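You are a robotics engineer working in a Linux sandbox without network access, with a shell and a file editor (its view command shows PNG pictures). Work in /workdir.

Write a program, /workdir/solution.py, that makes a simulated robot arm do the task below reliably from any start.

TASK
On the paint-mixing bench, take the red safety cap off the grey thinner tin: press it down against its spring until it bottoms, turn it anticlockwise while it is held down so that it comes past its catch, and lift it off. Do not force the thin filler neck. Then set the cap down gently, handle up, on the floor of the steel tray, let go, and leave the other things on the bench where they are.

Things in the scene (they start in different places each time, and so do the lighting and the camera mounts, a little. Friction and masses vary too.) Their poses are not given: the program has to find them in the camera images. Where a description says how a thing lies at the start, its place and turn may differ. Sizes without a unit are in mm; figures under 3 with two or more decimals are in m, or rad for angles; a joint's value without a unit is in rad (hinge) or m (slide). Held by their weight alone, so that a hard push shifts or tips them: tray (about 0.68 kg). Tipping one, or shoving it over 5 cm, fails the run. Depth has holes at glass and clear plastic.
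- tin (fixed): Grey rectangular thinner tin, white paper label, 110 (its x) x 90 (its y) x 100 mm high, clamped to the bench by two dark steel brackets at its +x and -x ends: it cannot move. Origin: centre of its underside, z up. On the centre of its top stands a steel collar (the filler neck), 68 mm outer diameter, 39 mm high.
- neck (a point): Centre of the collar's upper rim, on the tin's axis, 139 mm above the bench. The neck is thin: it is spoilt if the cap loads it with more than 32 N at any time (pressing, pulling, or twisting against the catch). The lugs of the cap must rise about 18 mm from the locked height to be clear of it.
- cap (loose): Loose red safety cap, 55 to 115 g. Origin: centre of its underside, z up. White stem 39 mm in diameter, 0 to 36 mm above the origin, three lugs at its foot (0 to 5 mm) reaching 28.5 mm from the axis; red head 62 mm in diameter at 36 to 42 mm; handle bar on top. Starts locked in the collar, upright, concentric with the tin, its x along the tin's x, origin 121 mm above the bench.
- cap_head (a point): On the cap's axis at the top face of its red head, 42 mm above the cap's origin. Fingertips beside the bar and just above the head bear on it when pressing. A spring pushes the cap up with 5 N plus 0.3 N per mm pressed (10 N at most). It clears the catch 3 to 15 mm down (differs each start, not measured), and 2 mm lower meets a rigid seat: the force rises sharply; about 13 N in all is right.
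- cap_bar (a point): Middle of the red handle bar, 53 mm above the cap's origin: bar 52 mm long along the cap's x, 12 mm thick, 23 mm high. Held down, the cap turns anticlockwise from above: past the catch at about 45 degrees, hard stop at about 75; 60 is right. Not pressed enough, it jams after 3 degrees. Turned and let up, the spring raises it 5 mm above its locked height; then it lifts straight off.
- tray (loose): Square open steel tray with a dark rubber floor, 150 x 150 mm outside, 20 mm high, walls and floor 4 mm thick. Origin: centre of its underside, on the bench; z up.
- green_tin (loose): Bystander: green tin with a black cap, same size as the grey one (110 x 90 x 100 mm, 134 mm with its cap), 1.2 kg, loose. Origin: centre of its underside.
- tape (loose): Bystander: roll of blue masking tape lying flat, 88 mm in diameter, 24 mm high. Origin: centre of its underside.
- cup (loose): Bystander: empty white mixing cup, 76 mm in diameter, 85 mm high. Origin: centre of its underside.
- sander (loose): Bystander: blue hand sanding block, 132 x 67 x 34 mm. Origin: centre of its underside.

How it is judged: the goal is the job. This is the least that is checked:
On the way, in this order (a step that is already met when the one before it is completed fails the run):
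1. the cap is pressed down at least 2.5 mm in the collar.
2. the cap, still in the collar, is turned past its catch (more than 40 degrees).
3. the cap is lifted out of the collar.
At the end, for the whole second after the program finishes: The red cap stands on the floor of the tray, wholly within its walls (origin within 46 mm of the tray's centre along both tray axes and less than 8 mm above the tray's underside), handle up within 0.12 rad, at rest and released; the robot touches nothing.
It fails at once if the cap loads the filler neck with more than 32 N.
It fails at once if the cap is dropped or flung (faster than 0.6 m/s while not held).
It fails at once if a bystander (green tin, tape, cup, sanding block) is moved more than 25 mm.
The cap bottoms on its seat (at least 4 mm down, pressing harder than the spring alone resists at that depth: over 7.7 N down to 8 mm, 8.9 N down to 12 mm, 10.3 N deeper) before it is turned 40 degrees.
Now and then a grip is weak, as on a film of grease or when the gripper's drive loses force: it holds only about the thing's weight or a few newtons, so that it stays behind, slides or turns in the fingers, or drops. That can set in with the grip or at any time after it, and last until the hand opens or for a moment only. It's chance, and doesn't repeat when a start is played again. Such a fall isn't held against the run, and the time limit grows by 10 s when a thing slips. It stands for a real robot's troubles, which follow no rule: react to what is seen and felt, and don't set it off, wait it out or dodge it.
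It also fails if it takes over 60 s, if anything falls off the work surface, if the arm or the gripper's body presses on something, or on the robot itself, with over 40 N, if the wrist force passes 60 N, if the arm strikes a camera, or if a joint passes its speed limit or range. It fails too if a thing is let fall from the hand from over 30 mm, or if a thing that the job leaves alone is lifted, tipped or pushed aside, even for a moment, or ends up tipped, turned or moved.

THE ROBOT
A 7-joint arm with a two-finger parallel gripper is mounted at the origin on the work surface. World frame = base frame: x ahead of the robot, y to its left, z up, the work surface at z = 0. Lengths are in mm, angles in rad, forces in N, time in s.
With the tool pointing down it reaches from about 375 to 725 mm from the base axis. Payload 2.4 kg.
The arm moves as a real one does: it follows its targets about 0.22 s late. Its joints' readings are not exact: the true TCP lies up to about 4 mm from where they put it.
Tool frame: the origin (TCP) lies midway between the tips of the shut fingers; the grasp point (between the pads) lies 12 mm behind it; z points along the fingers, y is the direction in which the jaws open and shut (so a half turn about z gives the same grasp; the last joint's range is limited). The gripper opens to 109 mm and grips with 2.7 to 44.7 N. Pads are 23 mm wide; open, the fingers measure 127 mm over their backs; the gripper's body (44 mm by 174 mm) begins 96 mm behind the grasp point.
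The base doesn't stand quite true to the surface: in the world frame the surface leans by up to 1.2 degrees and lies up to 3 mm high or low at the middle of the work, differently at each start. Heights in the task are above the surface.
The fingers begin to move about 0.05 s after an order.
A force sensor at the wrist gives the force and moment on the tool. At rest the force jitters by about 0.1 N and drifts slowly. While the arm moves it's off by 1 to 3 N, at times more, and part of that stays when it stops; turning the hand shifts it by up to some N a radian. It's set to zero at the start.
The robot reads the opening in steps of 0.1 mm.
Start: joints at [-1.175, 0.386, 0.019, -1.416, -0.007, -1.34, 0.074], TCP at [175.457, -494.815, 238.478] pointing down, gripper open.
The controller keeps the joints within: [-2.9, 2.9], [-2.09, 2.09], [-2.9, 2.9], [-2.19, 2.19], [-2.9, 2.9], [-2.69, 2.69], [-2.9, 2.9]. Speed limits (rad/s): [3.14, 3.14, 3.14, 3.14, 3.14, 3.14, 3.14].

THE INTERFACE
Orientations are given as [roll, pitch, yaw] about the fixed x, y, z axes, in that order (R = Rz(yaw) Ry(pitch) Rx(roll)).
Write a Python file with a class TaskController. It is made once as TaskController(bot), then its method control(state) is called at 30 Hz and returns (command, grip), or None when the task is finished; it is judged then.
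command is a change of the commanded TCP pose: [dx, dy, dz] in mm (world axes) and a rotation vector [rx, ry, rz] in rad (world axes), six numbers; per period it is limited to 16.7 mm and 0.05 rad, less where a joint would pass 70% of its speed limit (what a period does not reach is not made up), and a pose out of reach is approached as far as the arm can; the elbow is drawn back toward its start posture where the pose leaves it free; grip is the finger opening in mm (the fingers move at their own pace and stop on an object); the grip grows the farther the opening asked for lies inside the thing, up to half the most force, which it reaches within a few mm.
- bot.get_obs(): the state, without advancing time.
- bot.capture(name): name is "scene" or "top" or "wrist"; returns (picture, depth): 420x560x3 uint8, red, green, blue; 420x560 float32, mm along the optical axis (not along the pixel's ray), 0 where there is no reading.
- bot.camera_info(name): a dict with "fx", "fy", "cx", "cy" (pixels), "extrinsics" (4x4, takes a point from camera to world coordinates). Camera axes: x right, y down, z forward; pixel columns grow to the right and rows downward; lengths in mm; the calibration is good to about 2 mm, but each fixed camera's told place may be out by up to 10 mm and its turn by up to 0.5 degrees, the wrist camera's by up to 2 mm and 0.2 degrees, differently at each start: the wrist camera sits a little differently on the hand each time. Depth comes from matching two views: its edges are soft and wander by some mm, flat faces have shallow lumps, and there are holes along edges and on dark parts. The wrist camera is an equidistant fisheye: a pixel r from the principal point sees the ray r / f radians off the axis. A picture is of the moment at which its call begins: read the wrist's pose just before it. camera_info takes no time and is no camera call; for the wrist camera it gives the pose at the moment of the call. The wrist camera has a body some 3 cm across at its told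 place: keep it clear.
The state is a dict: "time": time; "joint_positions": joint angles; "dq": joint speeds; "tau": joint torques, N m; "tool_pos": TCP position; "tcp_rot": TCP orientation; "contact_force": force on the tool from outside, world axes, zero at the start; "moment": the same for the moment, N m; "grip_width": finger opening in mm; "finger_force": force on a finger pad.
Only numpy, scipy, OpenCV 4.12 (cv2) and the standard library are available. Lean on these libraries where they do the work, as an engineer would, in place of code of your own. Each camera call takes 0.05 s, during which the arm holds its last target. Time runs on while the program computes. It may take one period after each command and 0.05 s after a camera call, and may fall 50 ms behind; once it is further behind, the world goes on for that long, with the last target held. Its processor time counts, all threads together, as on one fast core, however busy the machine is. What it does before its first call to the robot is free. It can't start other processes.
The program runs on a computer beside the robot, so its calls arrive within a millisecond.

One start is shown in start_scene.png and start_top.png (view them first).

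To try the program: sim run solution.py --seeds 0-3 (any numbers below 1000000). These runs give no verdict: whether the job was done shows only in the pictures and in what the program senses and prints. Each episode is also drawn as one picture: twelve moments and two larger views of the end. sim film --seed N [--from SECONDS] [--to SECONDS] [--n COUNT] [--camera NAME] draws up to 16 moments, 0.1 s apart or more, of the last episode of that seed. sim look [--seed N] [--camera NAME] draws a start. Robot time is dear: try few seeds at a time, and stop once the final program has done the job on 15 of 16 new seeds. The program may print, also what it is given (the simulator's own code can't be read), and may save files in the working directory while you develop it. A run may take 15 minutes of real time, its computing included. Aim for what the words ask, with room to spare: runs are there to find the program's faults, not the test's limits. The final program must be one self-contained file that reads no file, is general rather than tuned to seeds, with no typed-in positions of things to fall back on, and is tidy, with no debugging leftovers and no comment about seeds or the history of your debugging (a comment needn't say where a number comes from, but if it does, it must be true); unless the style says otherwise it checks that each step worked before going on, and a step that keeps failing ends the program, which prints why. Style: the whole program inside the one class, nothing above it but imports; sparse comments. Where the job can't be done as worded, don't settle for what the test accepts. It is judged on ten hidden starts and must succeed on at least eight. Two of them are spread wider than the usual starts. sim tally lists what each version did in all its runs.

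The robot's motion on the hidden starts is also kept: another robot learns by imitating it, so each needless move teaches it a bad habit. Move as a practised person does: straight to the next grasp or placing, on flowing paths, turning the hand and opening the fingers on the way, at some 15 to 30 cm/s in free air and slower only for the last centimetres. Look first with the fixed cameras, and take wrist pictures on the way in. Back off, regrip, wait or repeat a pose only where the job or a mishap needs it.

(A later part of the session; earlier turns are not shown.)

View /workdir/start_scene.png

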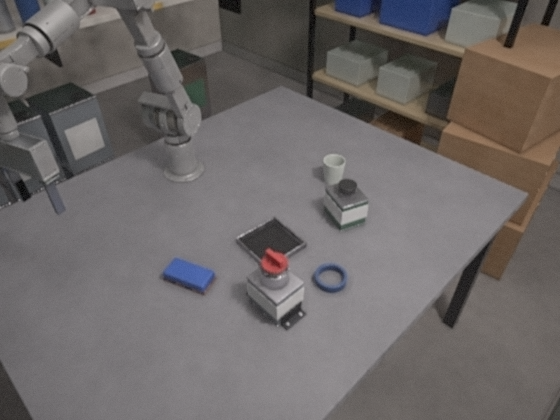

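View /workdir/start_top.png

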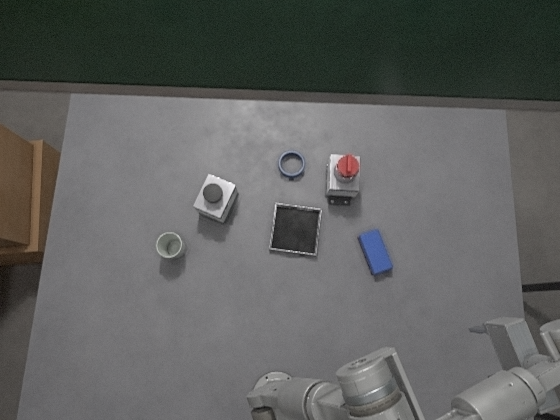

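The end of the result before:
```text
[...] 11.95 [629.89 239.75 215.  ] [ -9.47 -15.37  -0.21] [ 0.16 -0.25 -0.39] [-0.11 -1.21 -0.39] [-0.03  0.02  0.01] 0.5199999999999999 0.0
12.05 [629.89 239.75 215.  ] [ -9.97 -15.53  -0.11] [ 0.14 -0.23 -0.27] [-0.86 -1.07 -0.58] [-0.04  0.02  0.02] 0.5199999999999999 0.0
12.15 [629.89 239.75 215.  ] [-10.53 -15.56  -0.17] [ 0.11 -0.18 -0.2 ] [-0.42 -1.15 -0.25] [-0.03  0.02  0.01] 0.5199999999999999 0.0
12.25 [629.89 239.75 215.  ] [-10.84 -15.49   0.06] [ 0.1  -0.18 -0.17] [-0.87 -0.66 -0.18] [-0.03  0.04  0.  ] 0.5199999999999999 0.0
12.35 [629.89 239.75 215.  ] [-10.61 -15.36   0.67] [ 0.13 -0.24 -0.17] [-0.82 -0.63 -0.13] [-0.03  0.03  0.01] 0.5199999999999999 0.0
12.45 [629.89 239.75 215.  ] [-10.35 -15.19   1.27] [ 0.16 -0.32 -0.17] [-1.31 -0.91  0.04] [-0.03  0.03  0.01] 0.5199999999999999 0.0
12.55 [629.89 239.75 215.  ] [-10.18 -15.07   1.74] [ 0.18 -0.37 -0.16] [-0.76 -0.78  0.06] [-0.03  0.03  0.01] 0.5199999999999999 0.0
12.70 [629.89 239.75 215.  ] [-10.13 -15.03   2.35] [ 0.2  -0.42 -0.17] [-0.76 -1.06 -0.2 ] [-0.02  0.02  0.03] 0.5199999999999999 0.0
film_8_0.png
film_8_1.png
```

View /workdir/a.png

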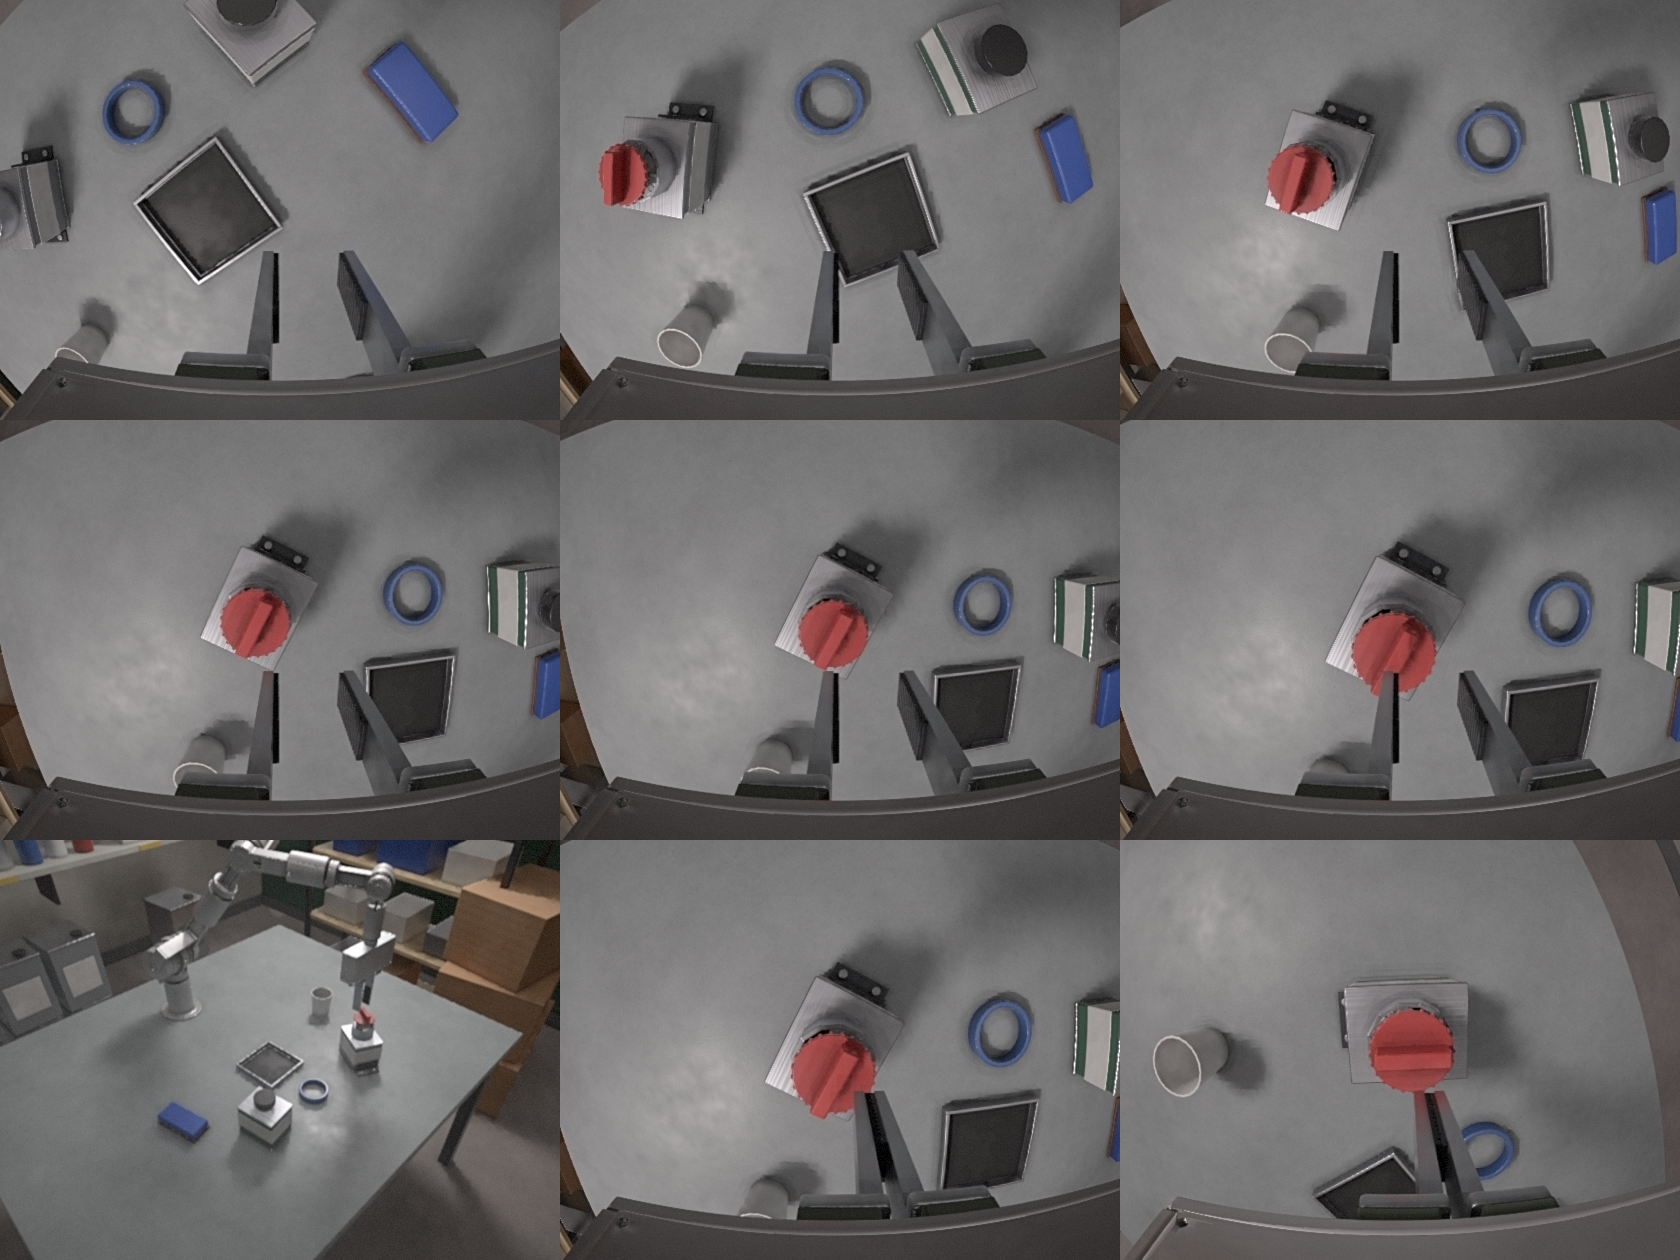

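```bash
cd /workdir; cat > v2.py <<'E'
import pickle,numpy as np,cv2,sys
from scipy.spatial.transform import Rotation as Rot
np.set_printoptions(precision=2,suppress=True,linewidth=200)
def cloud(ci,dp):
    v,u=np.mgrid[:420,:560]
    x=(u-ci['cx'])/ci['fx'];y=(v-ci['cy'])/ci['fy']
    t=np.hypot(x,y)+1e-9; s=np.tan(t)/t; x=x*s;y=y*s
    return np.dstack([x*dp,y*dp,dp])@ci['extrinsics'][:3,:3].T+ci['extrinsics'][:3,3]
rows=[]
for f,idx in (('s1_0',(4,6,9)),('s1_1',(4,6,9))):
  log,pics=pickle.load(open(f'data/{f}.pkl','rb'))
  r=[]
  for i in idx:
    n,o,ci,im,dp=pics[i]
    T=np.eye(4);T[:3,:3]=Rot.from_euler('xyz',o['tcp_rot']).as_matrix();T[:3,3]=o['tool_pos']
    print((np.linalg.inv(T)@ci['extrinsics'])[:3].ravel())
    g=im.astype(float); m=(g[...,0]>1.6*g[...,1]+10)
    v,u=np.nonzero(m);v=int(np.median(v));u=int(np.median(u))
    P=cloud(ci,dp)
    z=cv2.applyColorMap(np.clip((P[...,2]-150)*255/45,0,255).astype(np.uint8),cv2.COLORMAP_JET); z[dp==0]=0
    sl=np.s_[v-55:v+55,u-55:u+55]
    r.append(np.vstack([cv2.resize(a[sl],None,fx=3,fy=3,interpolation=cv2.INTER_NEAREST) for a in (im[:,:,::-1],z,cv2.cvtColor(np.clip(255*(g[...,0]-g[...,1:].max(2))/(g[...,0]+1),0,255).astype(np.uint8),8))]))
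  rows+=r
cv2.imwrite('a.png',np.hstack(rows))
E
python3 v2.py
```

View /workdir/a.png

```text
[   0.     -0.96   -0.28   81.17    1.      0.      0.    -17.8    -0.     -0.28    0.96 -177.4 ]
[   0.     -0.96   -0.28   81.18    1.      0.      0.    -17.82   -0.     -0.28    0.96 -177.41]
[   0.     -0.96   -0.28   81.17    1.      0.      0.    -17.81   -0.     -0.28    0.96 -177.43]
[   0.     -0.96   -0.28   81.17    1.      0.      0.    -17.81   -0.     -0.28    0.96 -177.43]
[   0.     -0.96   -0.28   81.17    1.      0.      0.    -17.8    -0.     -0.28    0.96 -177.42]
[   0.     -0.96   -0.28   81.17    1.      0.      0.    -17.81   -0.     -0.28    0.96 -177.42]
```

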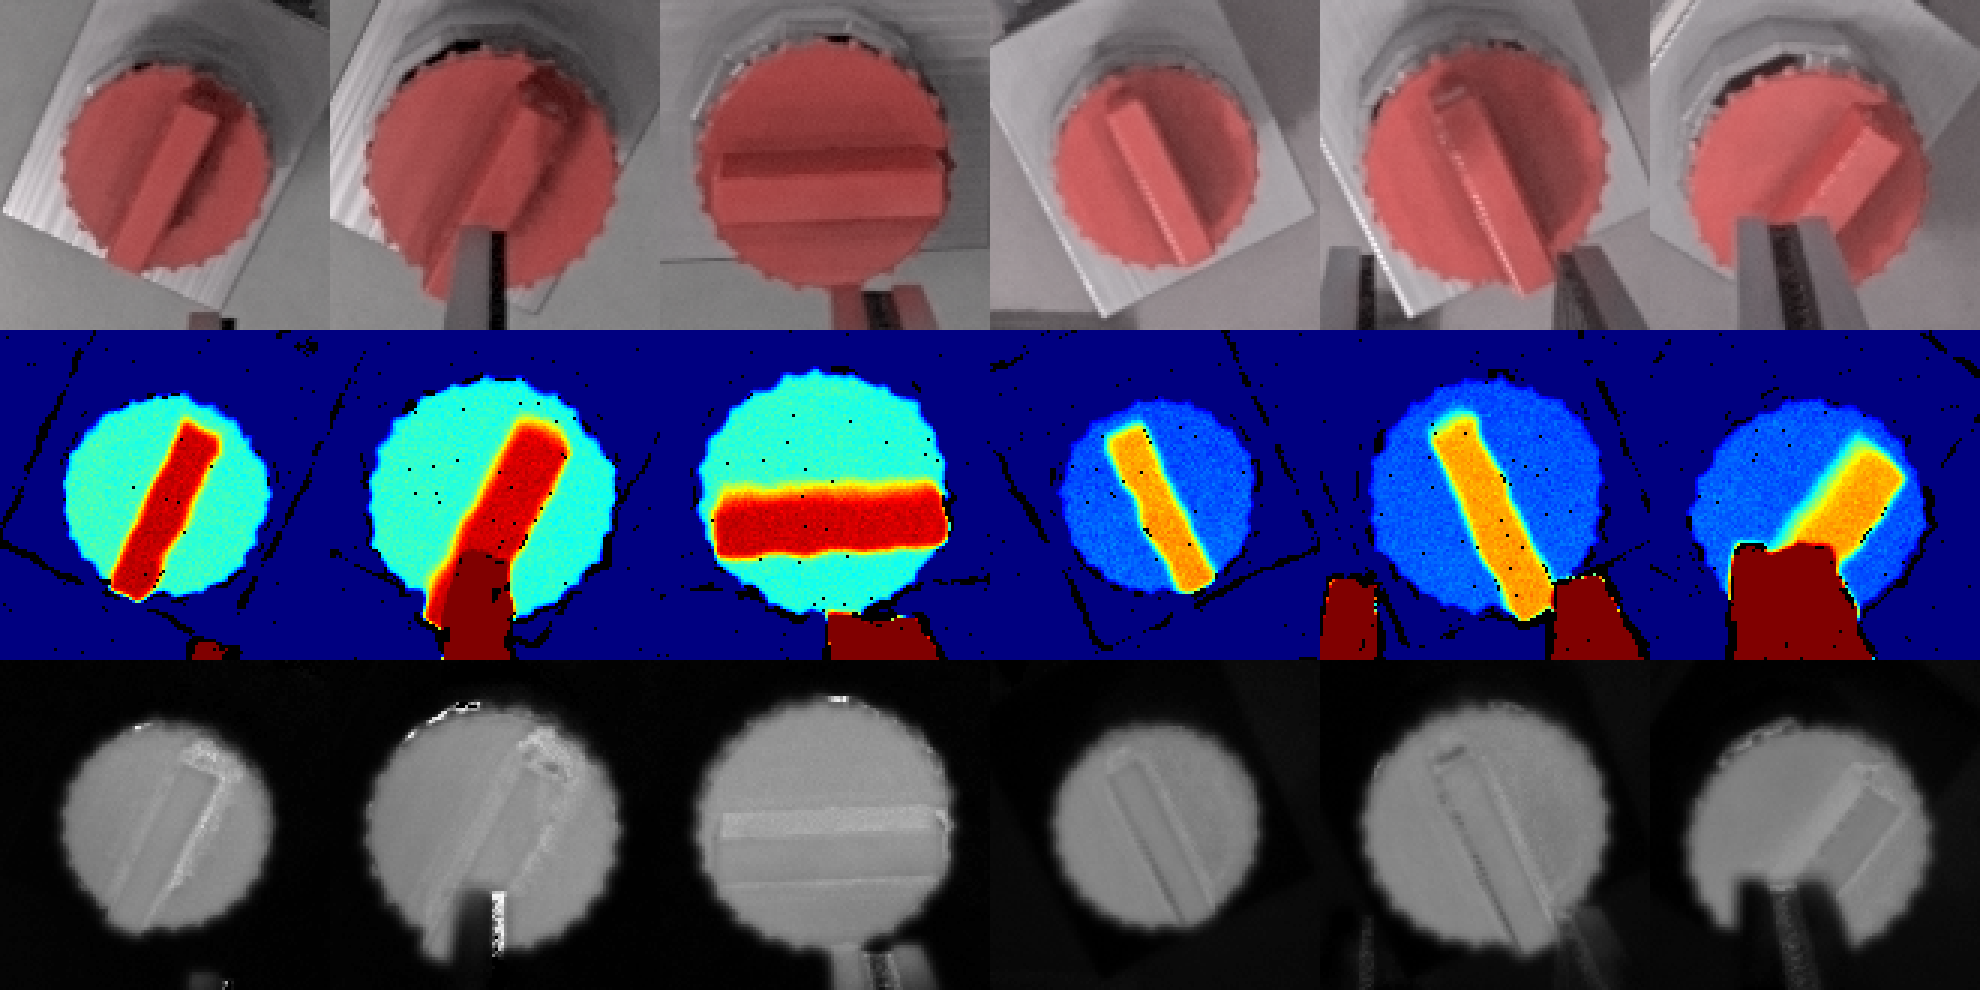

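```bash
cd /workdir; cat > v3.py <<'E'
import pickle,numpy as np,cv2,sys
from scipy.spatial.transform import Rotation as Rot
np.set_printoptions(precision=2,suppress=True,linewidth=200)
def cloud(ci,dp):
    v,u=np.mgrid[:420,:560]
    x=(u-ci['cx'])/ci['fx'];y=(v-ci['cy'])/ci['fy']
    t=np.hypot(x,y)+1e-9; s=np.tan(t)/t; x=x*s;y=y*s
    return np.dstack([x*dp,y*dp,dp])@ci['extrinsics'][:3,:3].T+ci['extrinsics'][:3,3]
def fing(o,ci,dp):
    P=(cloud(ci,dp)[dp>0]-o['tool_pos'])@Rot.from_euler('xyz',o['tcp_rot']).as_matrix()
    return P[(P[:,2]<10)&(P[:,2]>-110)]
ims=[]
L=[]
for k in range(6):
    d=pickle.load(open(f'data/s0_{k}.pkl','rb')); L.append((d['obs'],d['wrist'][0],d['wrist'][2]))
for f in ('s1_0','s1_1'):
    log,pics=pickle.load(open(f'data/{f}.pkl','rb'))
    for i in (1,2,3,4): L.append((pics[i][1],pics[i][2],pics[i][4]))
for o,ci,dp in L:
    P=fing(o,ci,dp)
    out=[]
    for sg in (-1,1):
        Q=P[(P[:,1]*sg>0)&(P[:,2]>-45)&(P[:,2]<-8)]
        xf=np.percentile(Q[:,0],75); F=Q[abs(Q[:,0]-xf)<1.5]
        T=P[(P[:,1]*sg>0)&(P[:,2]>-20)]
        out+=[np.median(F[:,0]),np.mean(F[:,1])-sg*o['grip_width']/2,np.percentile(T[:,2],97)]
    print(np.array(out),'ymid %.2f'%((out[1]+out[4])/2))
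for j in (0,6):
    P=fing(*L[j]); im=np.zeros((600,1200,3),np.uint8)
    for p in P:
        cv2.circle(im,(int(400+p[1]*4),int(520+p[2]*4)),0,(255,255,255)); cv2.circle(im,(int(1000+p[0]*4),int(520+p[2]*4)),0,(0,255,255))
    cv2.line(im,(0,520),(1200,520),(0,0,255));cv2.line(im,(400,0),(400,600),(0,0,255));cv2.line(im,(1000,0),(1000,600),(0,0,255))
    ims.append(im)
cv2.imwrite('a.png',np.vstack(ims))
E
python3 v3.py
```

View /workdir/a.png

```text
[ 8.98 -5.4   5.17  8.75  1.65  3.61] ymid -1.87
[ 8.02 -4.15  6.91  7.96  3.04  4.32] ymid -0.56
[ 9.11 -3.55  4.28  9.15  2.49  2.34] ymid -0.53
[10.04 -3.71  4.84  9.75  2.67  4.35] ymid -0.52
[10.09 -3.92  5.93 10.4   2.74  4.12] ymid -0.59
[11.16 -3.84  6.03 10.56  3.89  5.7 ] ymid 0.03
[ 9.56 -4.4   6.59  9.47  3.63  5.54] ymid -0.39
[ 9.58 -4.62  4.53  9.54  3.78  4.54] ymid -0.42
[ 9.44 -4.35  7.42  9.43  3.69  5.32] ymid -0.33
[ 9.49 -4.43  6.27  9.56  3.58  2.94] ymid -0.43
[ 9.12 -6.28  5.09  9.08  1.88  7.1 ] ymid -2.20
[ 9.25 -6.24  7.18  9.06  1.81  4.91] ymid -2.21
[ 9.27 -6.3   6.52  9.01  1.75  4.8 ] ymid -2.28
[ 9.16 -6.16  4.9   9.06  1.87  6.64] ymid -2.15
```

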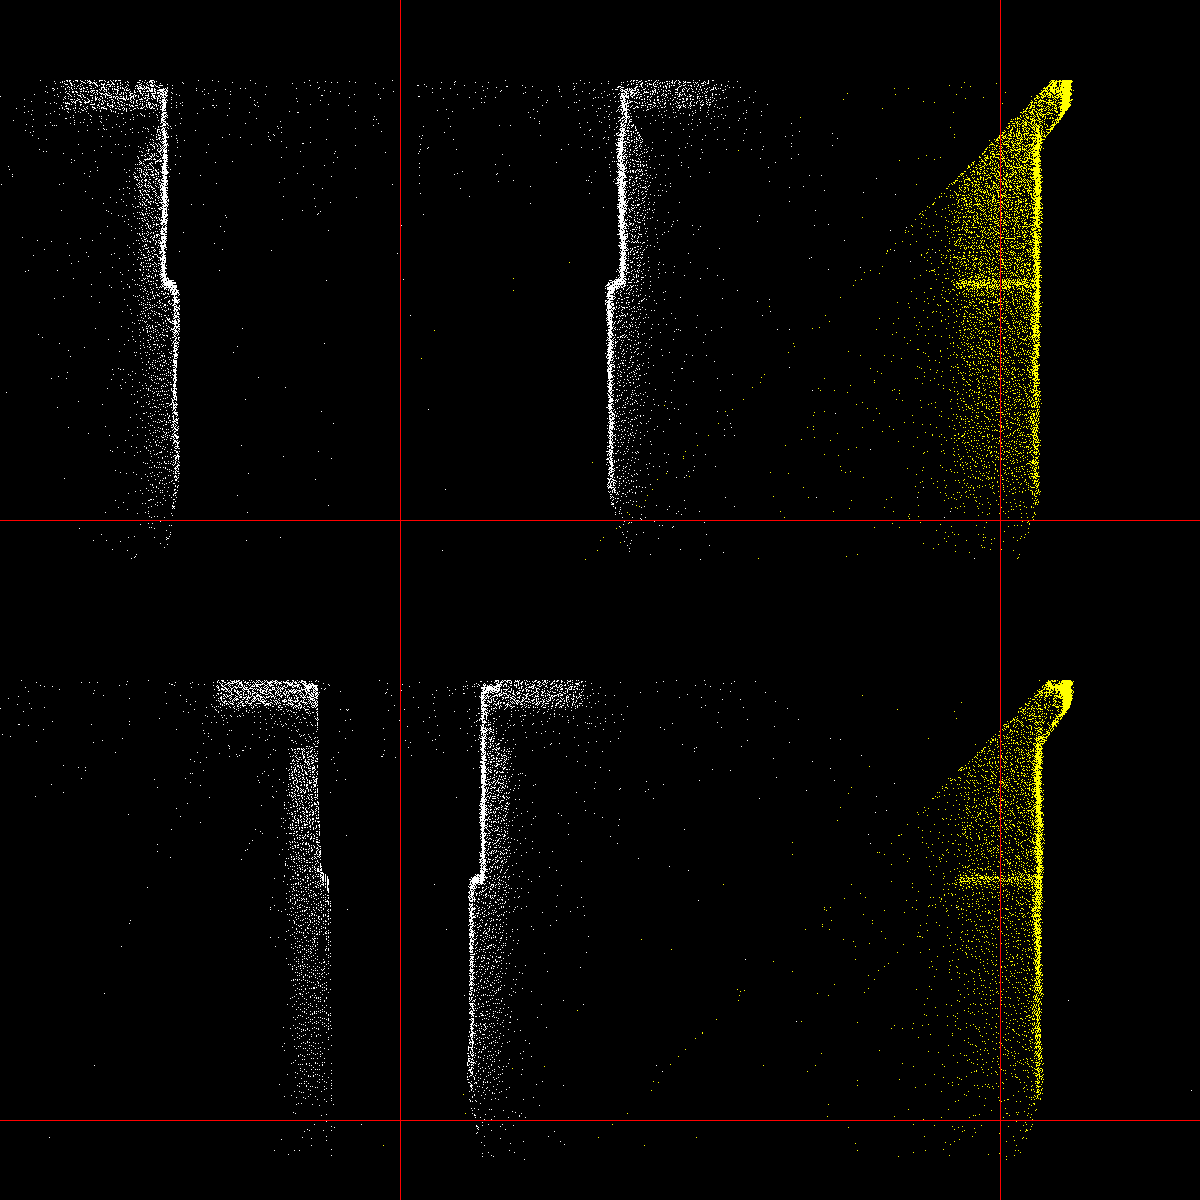

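```bash
cd /workdir; cat > solution.py <<'E'
import cv2
import numpy as np
from scipy.optimize import least_squares
from scipy.spatial.transform import Rotation


class TaskController:
    DT = 1 / 30
    HEAD_TOP, HEAD_THICK, HEAD_RADIUS = 42.0, 6.0, 31.0
    BAR_HEIGHT, BAR_THICK = 23.0, 12.0
    LOCKED_HEAD = 163.0
    TRAY_SIDE, TRAY_FLOOR = 150.0, 4.0
    FINGER_SIDE = 9.6
    OPEN, SHUT = 36.0, 0.0

    def __init__(self, bot):
        cv2.setNumThreads(1)
        self.bot = bot
        self.state = bot.get_obs()
        self.pos = np.array(self.state["tool_pos"], float)
        self.rot = Rotation.from_euler("xyz", self.state["tcp_rot"])
        self.grip = self.state["grip_width"]
        self.rays = {name: self.pixel_rays(name) for name in ("top", "scene", "wrist")}
        self.mount_error = np.zeros(3)
        self.steps = self.job()

    def control(self, state):
        self.state = state
        try:
            return next(self.steps, None)
        except RuntimeError as reason:
            print("Stopped:", reason)
            return None

    # Seeing

    def pixel_rays(self, name):
        info = self.bot.camera_info(name)
        v, u = np.mgrid[:420, :560].astype(np.float32)
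        x, y = (u - info["cx"]) / info["fx"], (v - info["cy"]) / info["fy"]
        if name == "wrist":
            angle = np.hypot(x, y) + 1e-9
            x, y = x * np.tan(angle) / angle, y * np.tan(angle) / angle
        return np.dstack([x, y, np.ones_like(x)]).astype(np.float32)

    def look(self, name):
        state = self.bot.get_obs()
        pose = np.array(self.bot.camera_info(name)["extrinsics"], float)
        picture, depth = self.bot.capture(name)
        hand = Rotation.from_euler("xyz", state["tcp_rot"])
        eye = pose[:3, 3] - (hand.apply(self.mount_error) if name == "wrist" else 0)
        rays = cv2.transform(self.rays[name], pose[:3, :3])
        points = rays * depth[..., None] + eye.astype(np.float32)
        red, green, blue = cv2.split(picture.astype(np.int16))
        other = np.maximum(green, blue)
        return dict(picture=picture, valid=depth > 0, points=points, rays=rays, eye=eye, axes=pose[:3, :3],
                    red=(2 * red > 3 * other) & (red > other + 20), hand=hand, tcp=np.array(state["tool_pos"]))

    def calibrate_wrist(self, view):
        """The open fingers are in view: where they seem to be gives the camera's mounting error."""
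        points = (view["points"][210:][view["valid"][210:]] - view["tcp"]) @ view["hand"].as_matrix()
        points = points[(points[:, 2] > -45) & (points[:, 2] < -8)]
        errors = []
        for sign in (-1, 1):
            finger = points[sign * points[:, 1] > 0]
            if len(finger) < 100:
                return
            side = finger[abs(finger[:, 0] - np.percentile(finger[:, 0], 75)) < 1.5, 0]
            pad = finger[abs(finger[:, 0]) < 6, 1]
            errors.append([np.median(side) - self.FINGER_SIDE, np.median(pad), 0])
        self.mount_error = np.clip(np.mean(errors, axis=0), -2.5, 2.5)

    @staticmethod
    def fit_bench(view):
        """The bench as (unit normal, offset): a point's height over it is point @ normal - offset."""
        points = view["points"][::6, ::6][view["valid"][::6, ::6]].astype(float)
        reach = np.hypot(points[:, 0], points[:, 1])
        points = points[(abs(points[:, 2]) < 40) & (points[:, 0] > 150) & (reach < 850)]
        if len(points) < 200:
            raise RuntimeError("the bench is not in view")
        design = np.c_[points[:, :2], np.ones(len(points))]
        keep = np.ones(len(points), bool)
        for band in (12, 6, 4, 3):
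            fit = np.linalg.lstsq(design[keep], points[keep, 2], rcond=None)[0]
            keep = abs(design @ fit - points[:, 2]) < band
        normal = np.array([-fit[0], -fit[1], 1])
        return normal / np.linalg.norm(normal), fit[2] / np.linalg.norm(normal)

    @staticmethod
    def blobs(mask):
        count, labels, stats, _ = cv2.connectedComponentsWithStats(mask.astype(np.uint8))
        return [labels == i for i in 1 + np.argsort(-stats[1:, cv2.CC_STAT_AREA])[:4]]

    @staticmethod
    def long_axis(points):
        axis = np.linalg.eigh(np.cov(points[:, :2].T))[1][:, 1]
        return np.arctan2(axis[1], axis[0])

    def find_locked_cap(self, view, bench):
        """Rough centre of the cap's head, and the yaw of its bar, which lies along the tin."""
        points = view["points"]
        height = points @ bench[0] - bench[1]
        near = np.hypot(points[..., 0], points[..., 1]) < 900
        found = self.blobs(view["red"] & view["valid"] & near & (abs(height - self.LOCKED_HEAD) < 45))
        if not found or found[0].sum() < 40:
            return None
        head = points[found[0]].mean(axis=0).astype(float)
        head += bench[0] * (self.LOCKED_HEAD + bench[1] - head @ bench[0])
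        tin = points[view["valid"] & (abs(height - 100) < 12)]
        tin = tin[np.linalg.norm(tin[:, :2] - head[:2], axis=1) < 80]
        _, (length, width), angle = cv2.minAreaRect(np.ascontiguousarray(tin[:, :2]))
        return head, np.radians(angle + 90 * (width > length))

    def find_tray(self, view, bench, name):
        """Matches a dark square with a lighter, raised rim in a plan view of the bench."""
        cell, info = 4.0, self.bot.camera_info(name)
        x, y = np.meshgrid(np.arange(150, 850, cell), np.arange(-650, 650, cell), indexing="ij")
        z = (bench[1] + 12 - bench[0][0] * x - bench[0][1] * y) / bench[0][2]
        seen = (np.dstack([x, y, z]) - view["eye"]) @ view["axes"]
        u = (seen[..., 0] / seen[..., 2] * info["fx"] + info["cx"]).astype(np.float32)
        v = (seen[..., 1] / seen[..., 2] * info["fy"] + info["cy"]).astype(np.float32)
        light = cv2.remap(view["picture"].max(axis=2), u, v, cv2.INTER_LINEAR, borderMode=cv2.BORDER_REPLICATE)
        light = np.minimum(light / np.float32(np.median(light)), 1)
        height = np.where(view["valid"], view["points"] @ bench[0] - bench[1], 0).astype(np.float32)
        light[cv2.remap(height, u, v, cv2.INTER_NEAREST) > 30] = 1
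        a, b = np.mgrid[-30:31, -30:31] * cell
        best = (0, None)
        for yaw in np.radians(np.arange(0, 90, 10)):
            c, s = np.cos(yaw), np.sin(yaw)
            out = np.maximum(abs(c * a + s * b), abs(c * b - s * a)) - self.TRAY_SIDE / 2
            floor, surround = out < -6, (out > -4) & (out < 12)
            contrast = cv2.filter2D(light, -1, surround / surround.sum() - floor / floor.sum())
            cell_index = np.unravel_index(contrast.argmax(), contrast.shape)
            if contrast[cell_index] > best[0]:
                best = (contrast[cell_index], cell_index)
        self.dbg = best[0]
        if best[0] < 0.2:
            return None
        return np.array([x[best[1]], y[best[1]], z[best[1]] - 12 + self.TRAY_FLOOR])

    def measure_cap(self, view, guess, up):
        """Centre of the head's top face and yaw of the bar, for an upright cap near the guess."""
        rows, cols = np.nonzero(view["red"] & view["valid"])
        near = np.linalg.norm(view["points"][rows, cols] - guess, axis=1) < 70
        if near.sum() < 600:
            return None
        box = np.s_[max(rows[near].min() - 6, 0):rows[near].max() + 7, max(cols[near].min() - 6, 0):cols[near].max() + 7]
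        frame = Rotation.align_vectors([up], [[0, 0, 1]])[0].as_matrix()
        points, rays = (view["points"][box] - guess) @ frame, view["rays"][box] @ frame
        eye, valid, height = (view["eye"] - guess) @ frame, view["valid"][box], points[..., 2]
        red = self.blobs(view["red"][box])[0]
        level = np.percentile(height[red & valid], 30)
        face = red & valid & (abs(height - level) < 2.5)
        level = np.median(height[face])
        bar = red & valid & (abs(height - level - self.BAR_HEIGHT) < 3)
        if face.sum() < 300 or bar.sum() < 80:
            return None
        outline = max(cv2.findContours(red.astype(np.uint8), cv2.RETR_EXTERNAL, cv2.CHAIN_APPROX_NONE)[0], key=len)[:, 0]
        hidden = cv2.dilate((valid & (height > level + 6)).astype(np.uint8), np.ones((9, 9), np.uint8))
        outline = outline[hidden[outline[:, 1], outline[:, 0]] == 0]
        if len(outline) < 60:
            return None
        edge = rays[outline[:, 1], outline[:, 0]]
        rims = [eye[:2] + edge[:, :2] / edge[:, 2:] * (z - eye[2]) for z in (level, level - self.HEAD_THICK)]
        fit = least_squares(lambda p: np.minimum(*[np.linalg.norm(rim - p[:2], axis=1) for rim in rims]) - p[2],
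                            [*np.mean(points[face], axis=0)[:2], self.HEAD_RADIUS], loss="cauchy", f_scale=0.6, max_nfev=15)
        self.dbg = (fit.x[2], np.median(abs(fit.fun)), len(outline), points[bar].mean(0)[:2] - fit.x[:2])
        if abs(fit.x[2] - self.HEAD_RADIUS) > 2.5:
            return None
        return guess + frame @ [*fit.x[:2], level], self.long_axis(points[bar])

    def job(self):
        yield
E
cat > off.py <<'E'
import pickle,numpy as np,time
from solution import TaskController as T
np.set_printoptions(precision=2,suppress=True,linewidth=200)
class Bot:
    def __init__(s,d): s.d=d
    def get_obs(s): return s.d['obs']
    def camera_info(s,n): return s.d[n][0]
    def capture(s,n): return s.d[n][1:]
if __name__=='__main__':
  for k in range(6):
    d=pickle.load(open(f'data/s0_{k}.pkl','rb')); c=T(Bot(d))
    t=time.process_time(); w=c.look('wrist'); c.calibrate_wrist(w); print(k,c.mount_error,c.fit_bench(w)[0]*57.3,time.process_time()-t)
    for n in ('top','scene'):
        t=time.process_time();v=c.look(n);b=c.fit_bench(v);h=c.find_locked_cap(v,b);t1=time.process_time();tr=c.find_tray(v,b,n)
        print('  ',n,b[0]*57.3,h[0],round(np.degrees(h[1])),tr,c.dbg,t1-t,time.process_time()-t1)
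  for f in ('s1_0','s1_1'):
    log,pics=pickle.load(open(f'data/{f}.pkl','rb'))
    for n,o,ci,im,dp in pics:
        d['obs']=o;d[n]=(ci,im,dp)
        t=time.process_time();v=c.look(n);b=c.fit_bench(v)
        if n=='top': g=c.find_locked_cap(v,b)[0];print(g)
        if n=='wrist':
            r=c.measure_cap(v,g,b[0]); print(o['tool_pos']-g,b[0]*57.3,r and (r[0],round(np.degrees(r[1])%180,1),c.dbg),round(time.process_time()-t,3))
E
OMP_NUM_THREADS=1 python3 off.py
```

```text
0 [-0.74 -1.76  0.  ] [ 0.86 -0.16 57.29] 0.05463501000000015
   top [ 1.1  -0.39 57.29] [631.28 -60.5  150.35] 23 [442.    30.    -4.44] 0.47104764 0.06356150099999991 0.16552044899999996
   scene [ 0.99 -0.21 57.29] [646.49 -81.72 155.05] 27 [438.    26.     0.03] 0.39218944 0.0465228000000002 0.1958024319999998
1 [-1.61 -0.13  0.  ] [-0.18 -0.92 57.29] 0.050892610000000005
   top [-0.42 -0.87 57.29] [646.3  128.13 173.43] 156 [454.    34.    11.59] 0.4782258 0.08149996999999987 0.2076824209999999
   scene [-0.24 -1.3  57.28] [639.3  130.81 167.46] 157 [434.    46.     5.64] 0.4383768 0.057977681000000114 0.22664847099999985
2 [-0.47  0.14  0.  ] [-0.16 -0.89 57.29] 0.0381049
   top [ 0.13 -0.74 57.3 ] [630.05 240.   173.61] 153 [458.    18.    12.11] 0.46319002 0.041146829999999746 0.13349521100000006
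   scene [ 0.44 -1.01 57.29] [632.82 232.27 184.95] 151 [442.    26.    23.77] 0.25496486 0.07172992000000011 0.30592279999999983
3 [ 0.3  -0.19  0.  ] [-1.27 -0.58 57.28] 0.05427427000000007
   top [-1.08 -0.01 57.29] [ 522.81 -150.28  158.94] 3 [502.   106.    -0.44] 0.36413437 0.10921223999999974 0.29383860100000003
   scene [-1.17 -0.19 57.29] [ 525.44 -150.    156.  ] 6 [494.  118.   -2.8] 0.38241923 0.061647779999999486 0.3152934500000004
4 [ 0.64 -0.54  0.  ] [ 0.6  -0.02 57.3 ] 0.07162289999999949
   top [ 0.85  0.15 57.29] [635.65 102.06 154.05] 156 [410.    82.    -1.57] 0.4800984 0.10344218000000005 0.2484214300000005
   scene [ 0.96  0.13 57.29] [637.08  97.19 172.48] 153 [398.    86.    17.49] 0.3409479 0.05221516999999931 0.22739113999999994
5 [1.26 0.22 0.  ] [-0.03 -1.13 57.29] 0.055582850000000406
   top [ 0.   -1.02 57.29] [ 547.65 -108.86  154.8 ] 164 [522.    98.    -0.53] 0.45346954 0.09641614999999959 0.2511354800000003
   scene [ 0.33 -0.85 57.29] [ 556.68 -119.92  163.11] 169 [510.    98.     7.61] 0.3511026 0.05692089999999972 0.21913089000000063
[630.34 239.51 173.47]
[-207.22 -336.31   83.74] [ 0.09 -0.97 57.29] None 0.035
[-122.66 -201.2    90.76] [ 0.18 -0.93 57.29] (array([620.7 , 245.76, 170.07]), np.float64(152.7), (np.float64(29.86278692609714), np.float64(0.33624514074222134), 90, array([ 0.73, -3.4 ]))) 0.077
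[-56.85 -93.55  95.89] [ 0.24 -0.89 57.29] (array([620.76, 245.6 , 169.53]), np.float64(151.1), (np.float64(29.872817935687255), np.float64(0.38472607818914817), 168, array([ 0.4 , -0.73]))) 0.04
[-22.12 -31.06  98.14] [ 0.29 -0.86 57.29] (array([620.87, 246.02, 169.1 ]), np.float64(153.1), (np.float64(30.061188073392113), np.float64(0.3659841665491186), 169, array([ 1.18, -0.41]))) 0.036
[-10.56 -15.15  97.23] [ 0.28 -0.85 57.29] (array([621.07, 246.22, 169.1 ]), np.float64(151.4), (np.float64(30.22998241794374), np.float64(0.3422387425540858), 166, array([ 1.47, -0.21]))) 0.039
[-10.82 -14.33  41.93] [ 0.31 -0.83 57.29] (array([620.83, 246.2 , 168.67]), np.float64(148.9), (np.float64(30.151263385819277), np.float64(0.38984620290355565), 213, array([ 7.29, -3.  ]))) 0.041
[-10.39 -14.76  42.18] [ 0.31 -0.84 57.29] (array([620.9 , 246.12, 168.67]), np.float64(152.5), (np.float64(30.07118918709025), np.float64(0.4347351299389395), 185, array([ 1.8 , -0.52]))) 0.038
[-10.57 -14.81  43.42] [ 0.39 -0.76 57.29] (array([622.05, 243.69, 168.59]), np.float64(153.0), (np.float64(30.369885373071888), np.float64(0.3995588163029815), 175, array([-0.25,  0.9 ]))) 0.041
[630.58 -61.1  150.41]
[-203.   -193.51  106.87] [ 1.04 -0.21 57.29] (array([637.43, -69.9 , 160.52]), np.float64(25.6), (np.float64(30.29479631229261), np.float64(0.4019908573048365), 118, array([-1.86, -2.2 ]))) 0.1
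[-116.   -111.1   113.43] [ 1.1  -0.2  57.29] (array([636.21, -70.05, 159.97]), np.float64(25.6), (np.float64(30.498406934432786), np.float64(0.4759003826492112), 170, array([-1.2 , -1.29]))) 0.113
[-49.73 -46.33 118.17] [ 1.15 -0.17 57.29] (array([635.7 , -70.41, 159.73]), np.float64(25.4), (np.float64(30.279392156156515), np.float64(0.2804908893092488), 155, array([ 0.33, -0.09]))) 0.058
[-12.64  -8.66 120.4 ] [ 1.16 -0.15 57.29] (array([635.42, -70.27, 159.52]), np.float64(25.3), (np.float64(30.19282100620601), np.float64(0.3071377332209053), 164, array([0.79, 0.59]))) 0.049
[ -1.35  -1.51 119.84] [ 1.17 -0.14 57.29] (array([635.31, -70.36, 159.54]), np.float64(24.7), (np.float64(30.131965586977582), np.float64(0.336973976542259), 168, array([1.5 , 1.16]))) 0.073
[-1.19 -1.14 64.79] [ 1.16 -0.14 57.29] (array([635.29, -70.43, 159.56]), np.float64(25.8), (np.float64(30.145201806721875), np.float64(0.3822844088008175), 205, array([1.41, 0.76]))) 0.093
[-1.   -1.24 64.84] [ 1.2  -0.13 57.29] (array([635.25, -70.48, 159.58]), np.float64(27.3), (np.float64(30.147667570384318), np.float64(0.36929212216845286), 181, array([3.  , 1.31]))) 0.14
[-1.28 -1.15 66.05] [ 1.18 -0.08 57.29] (array([635.03, -74.32, 159.54]), np.float64(20.3), (np.float64(30.359118038099716), np.float64(0.40751083851293757), 169, array([10.68,  6.38]))) 0.14
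```

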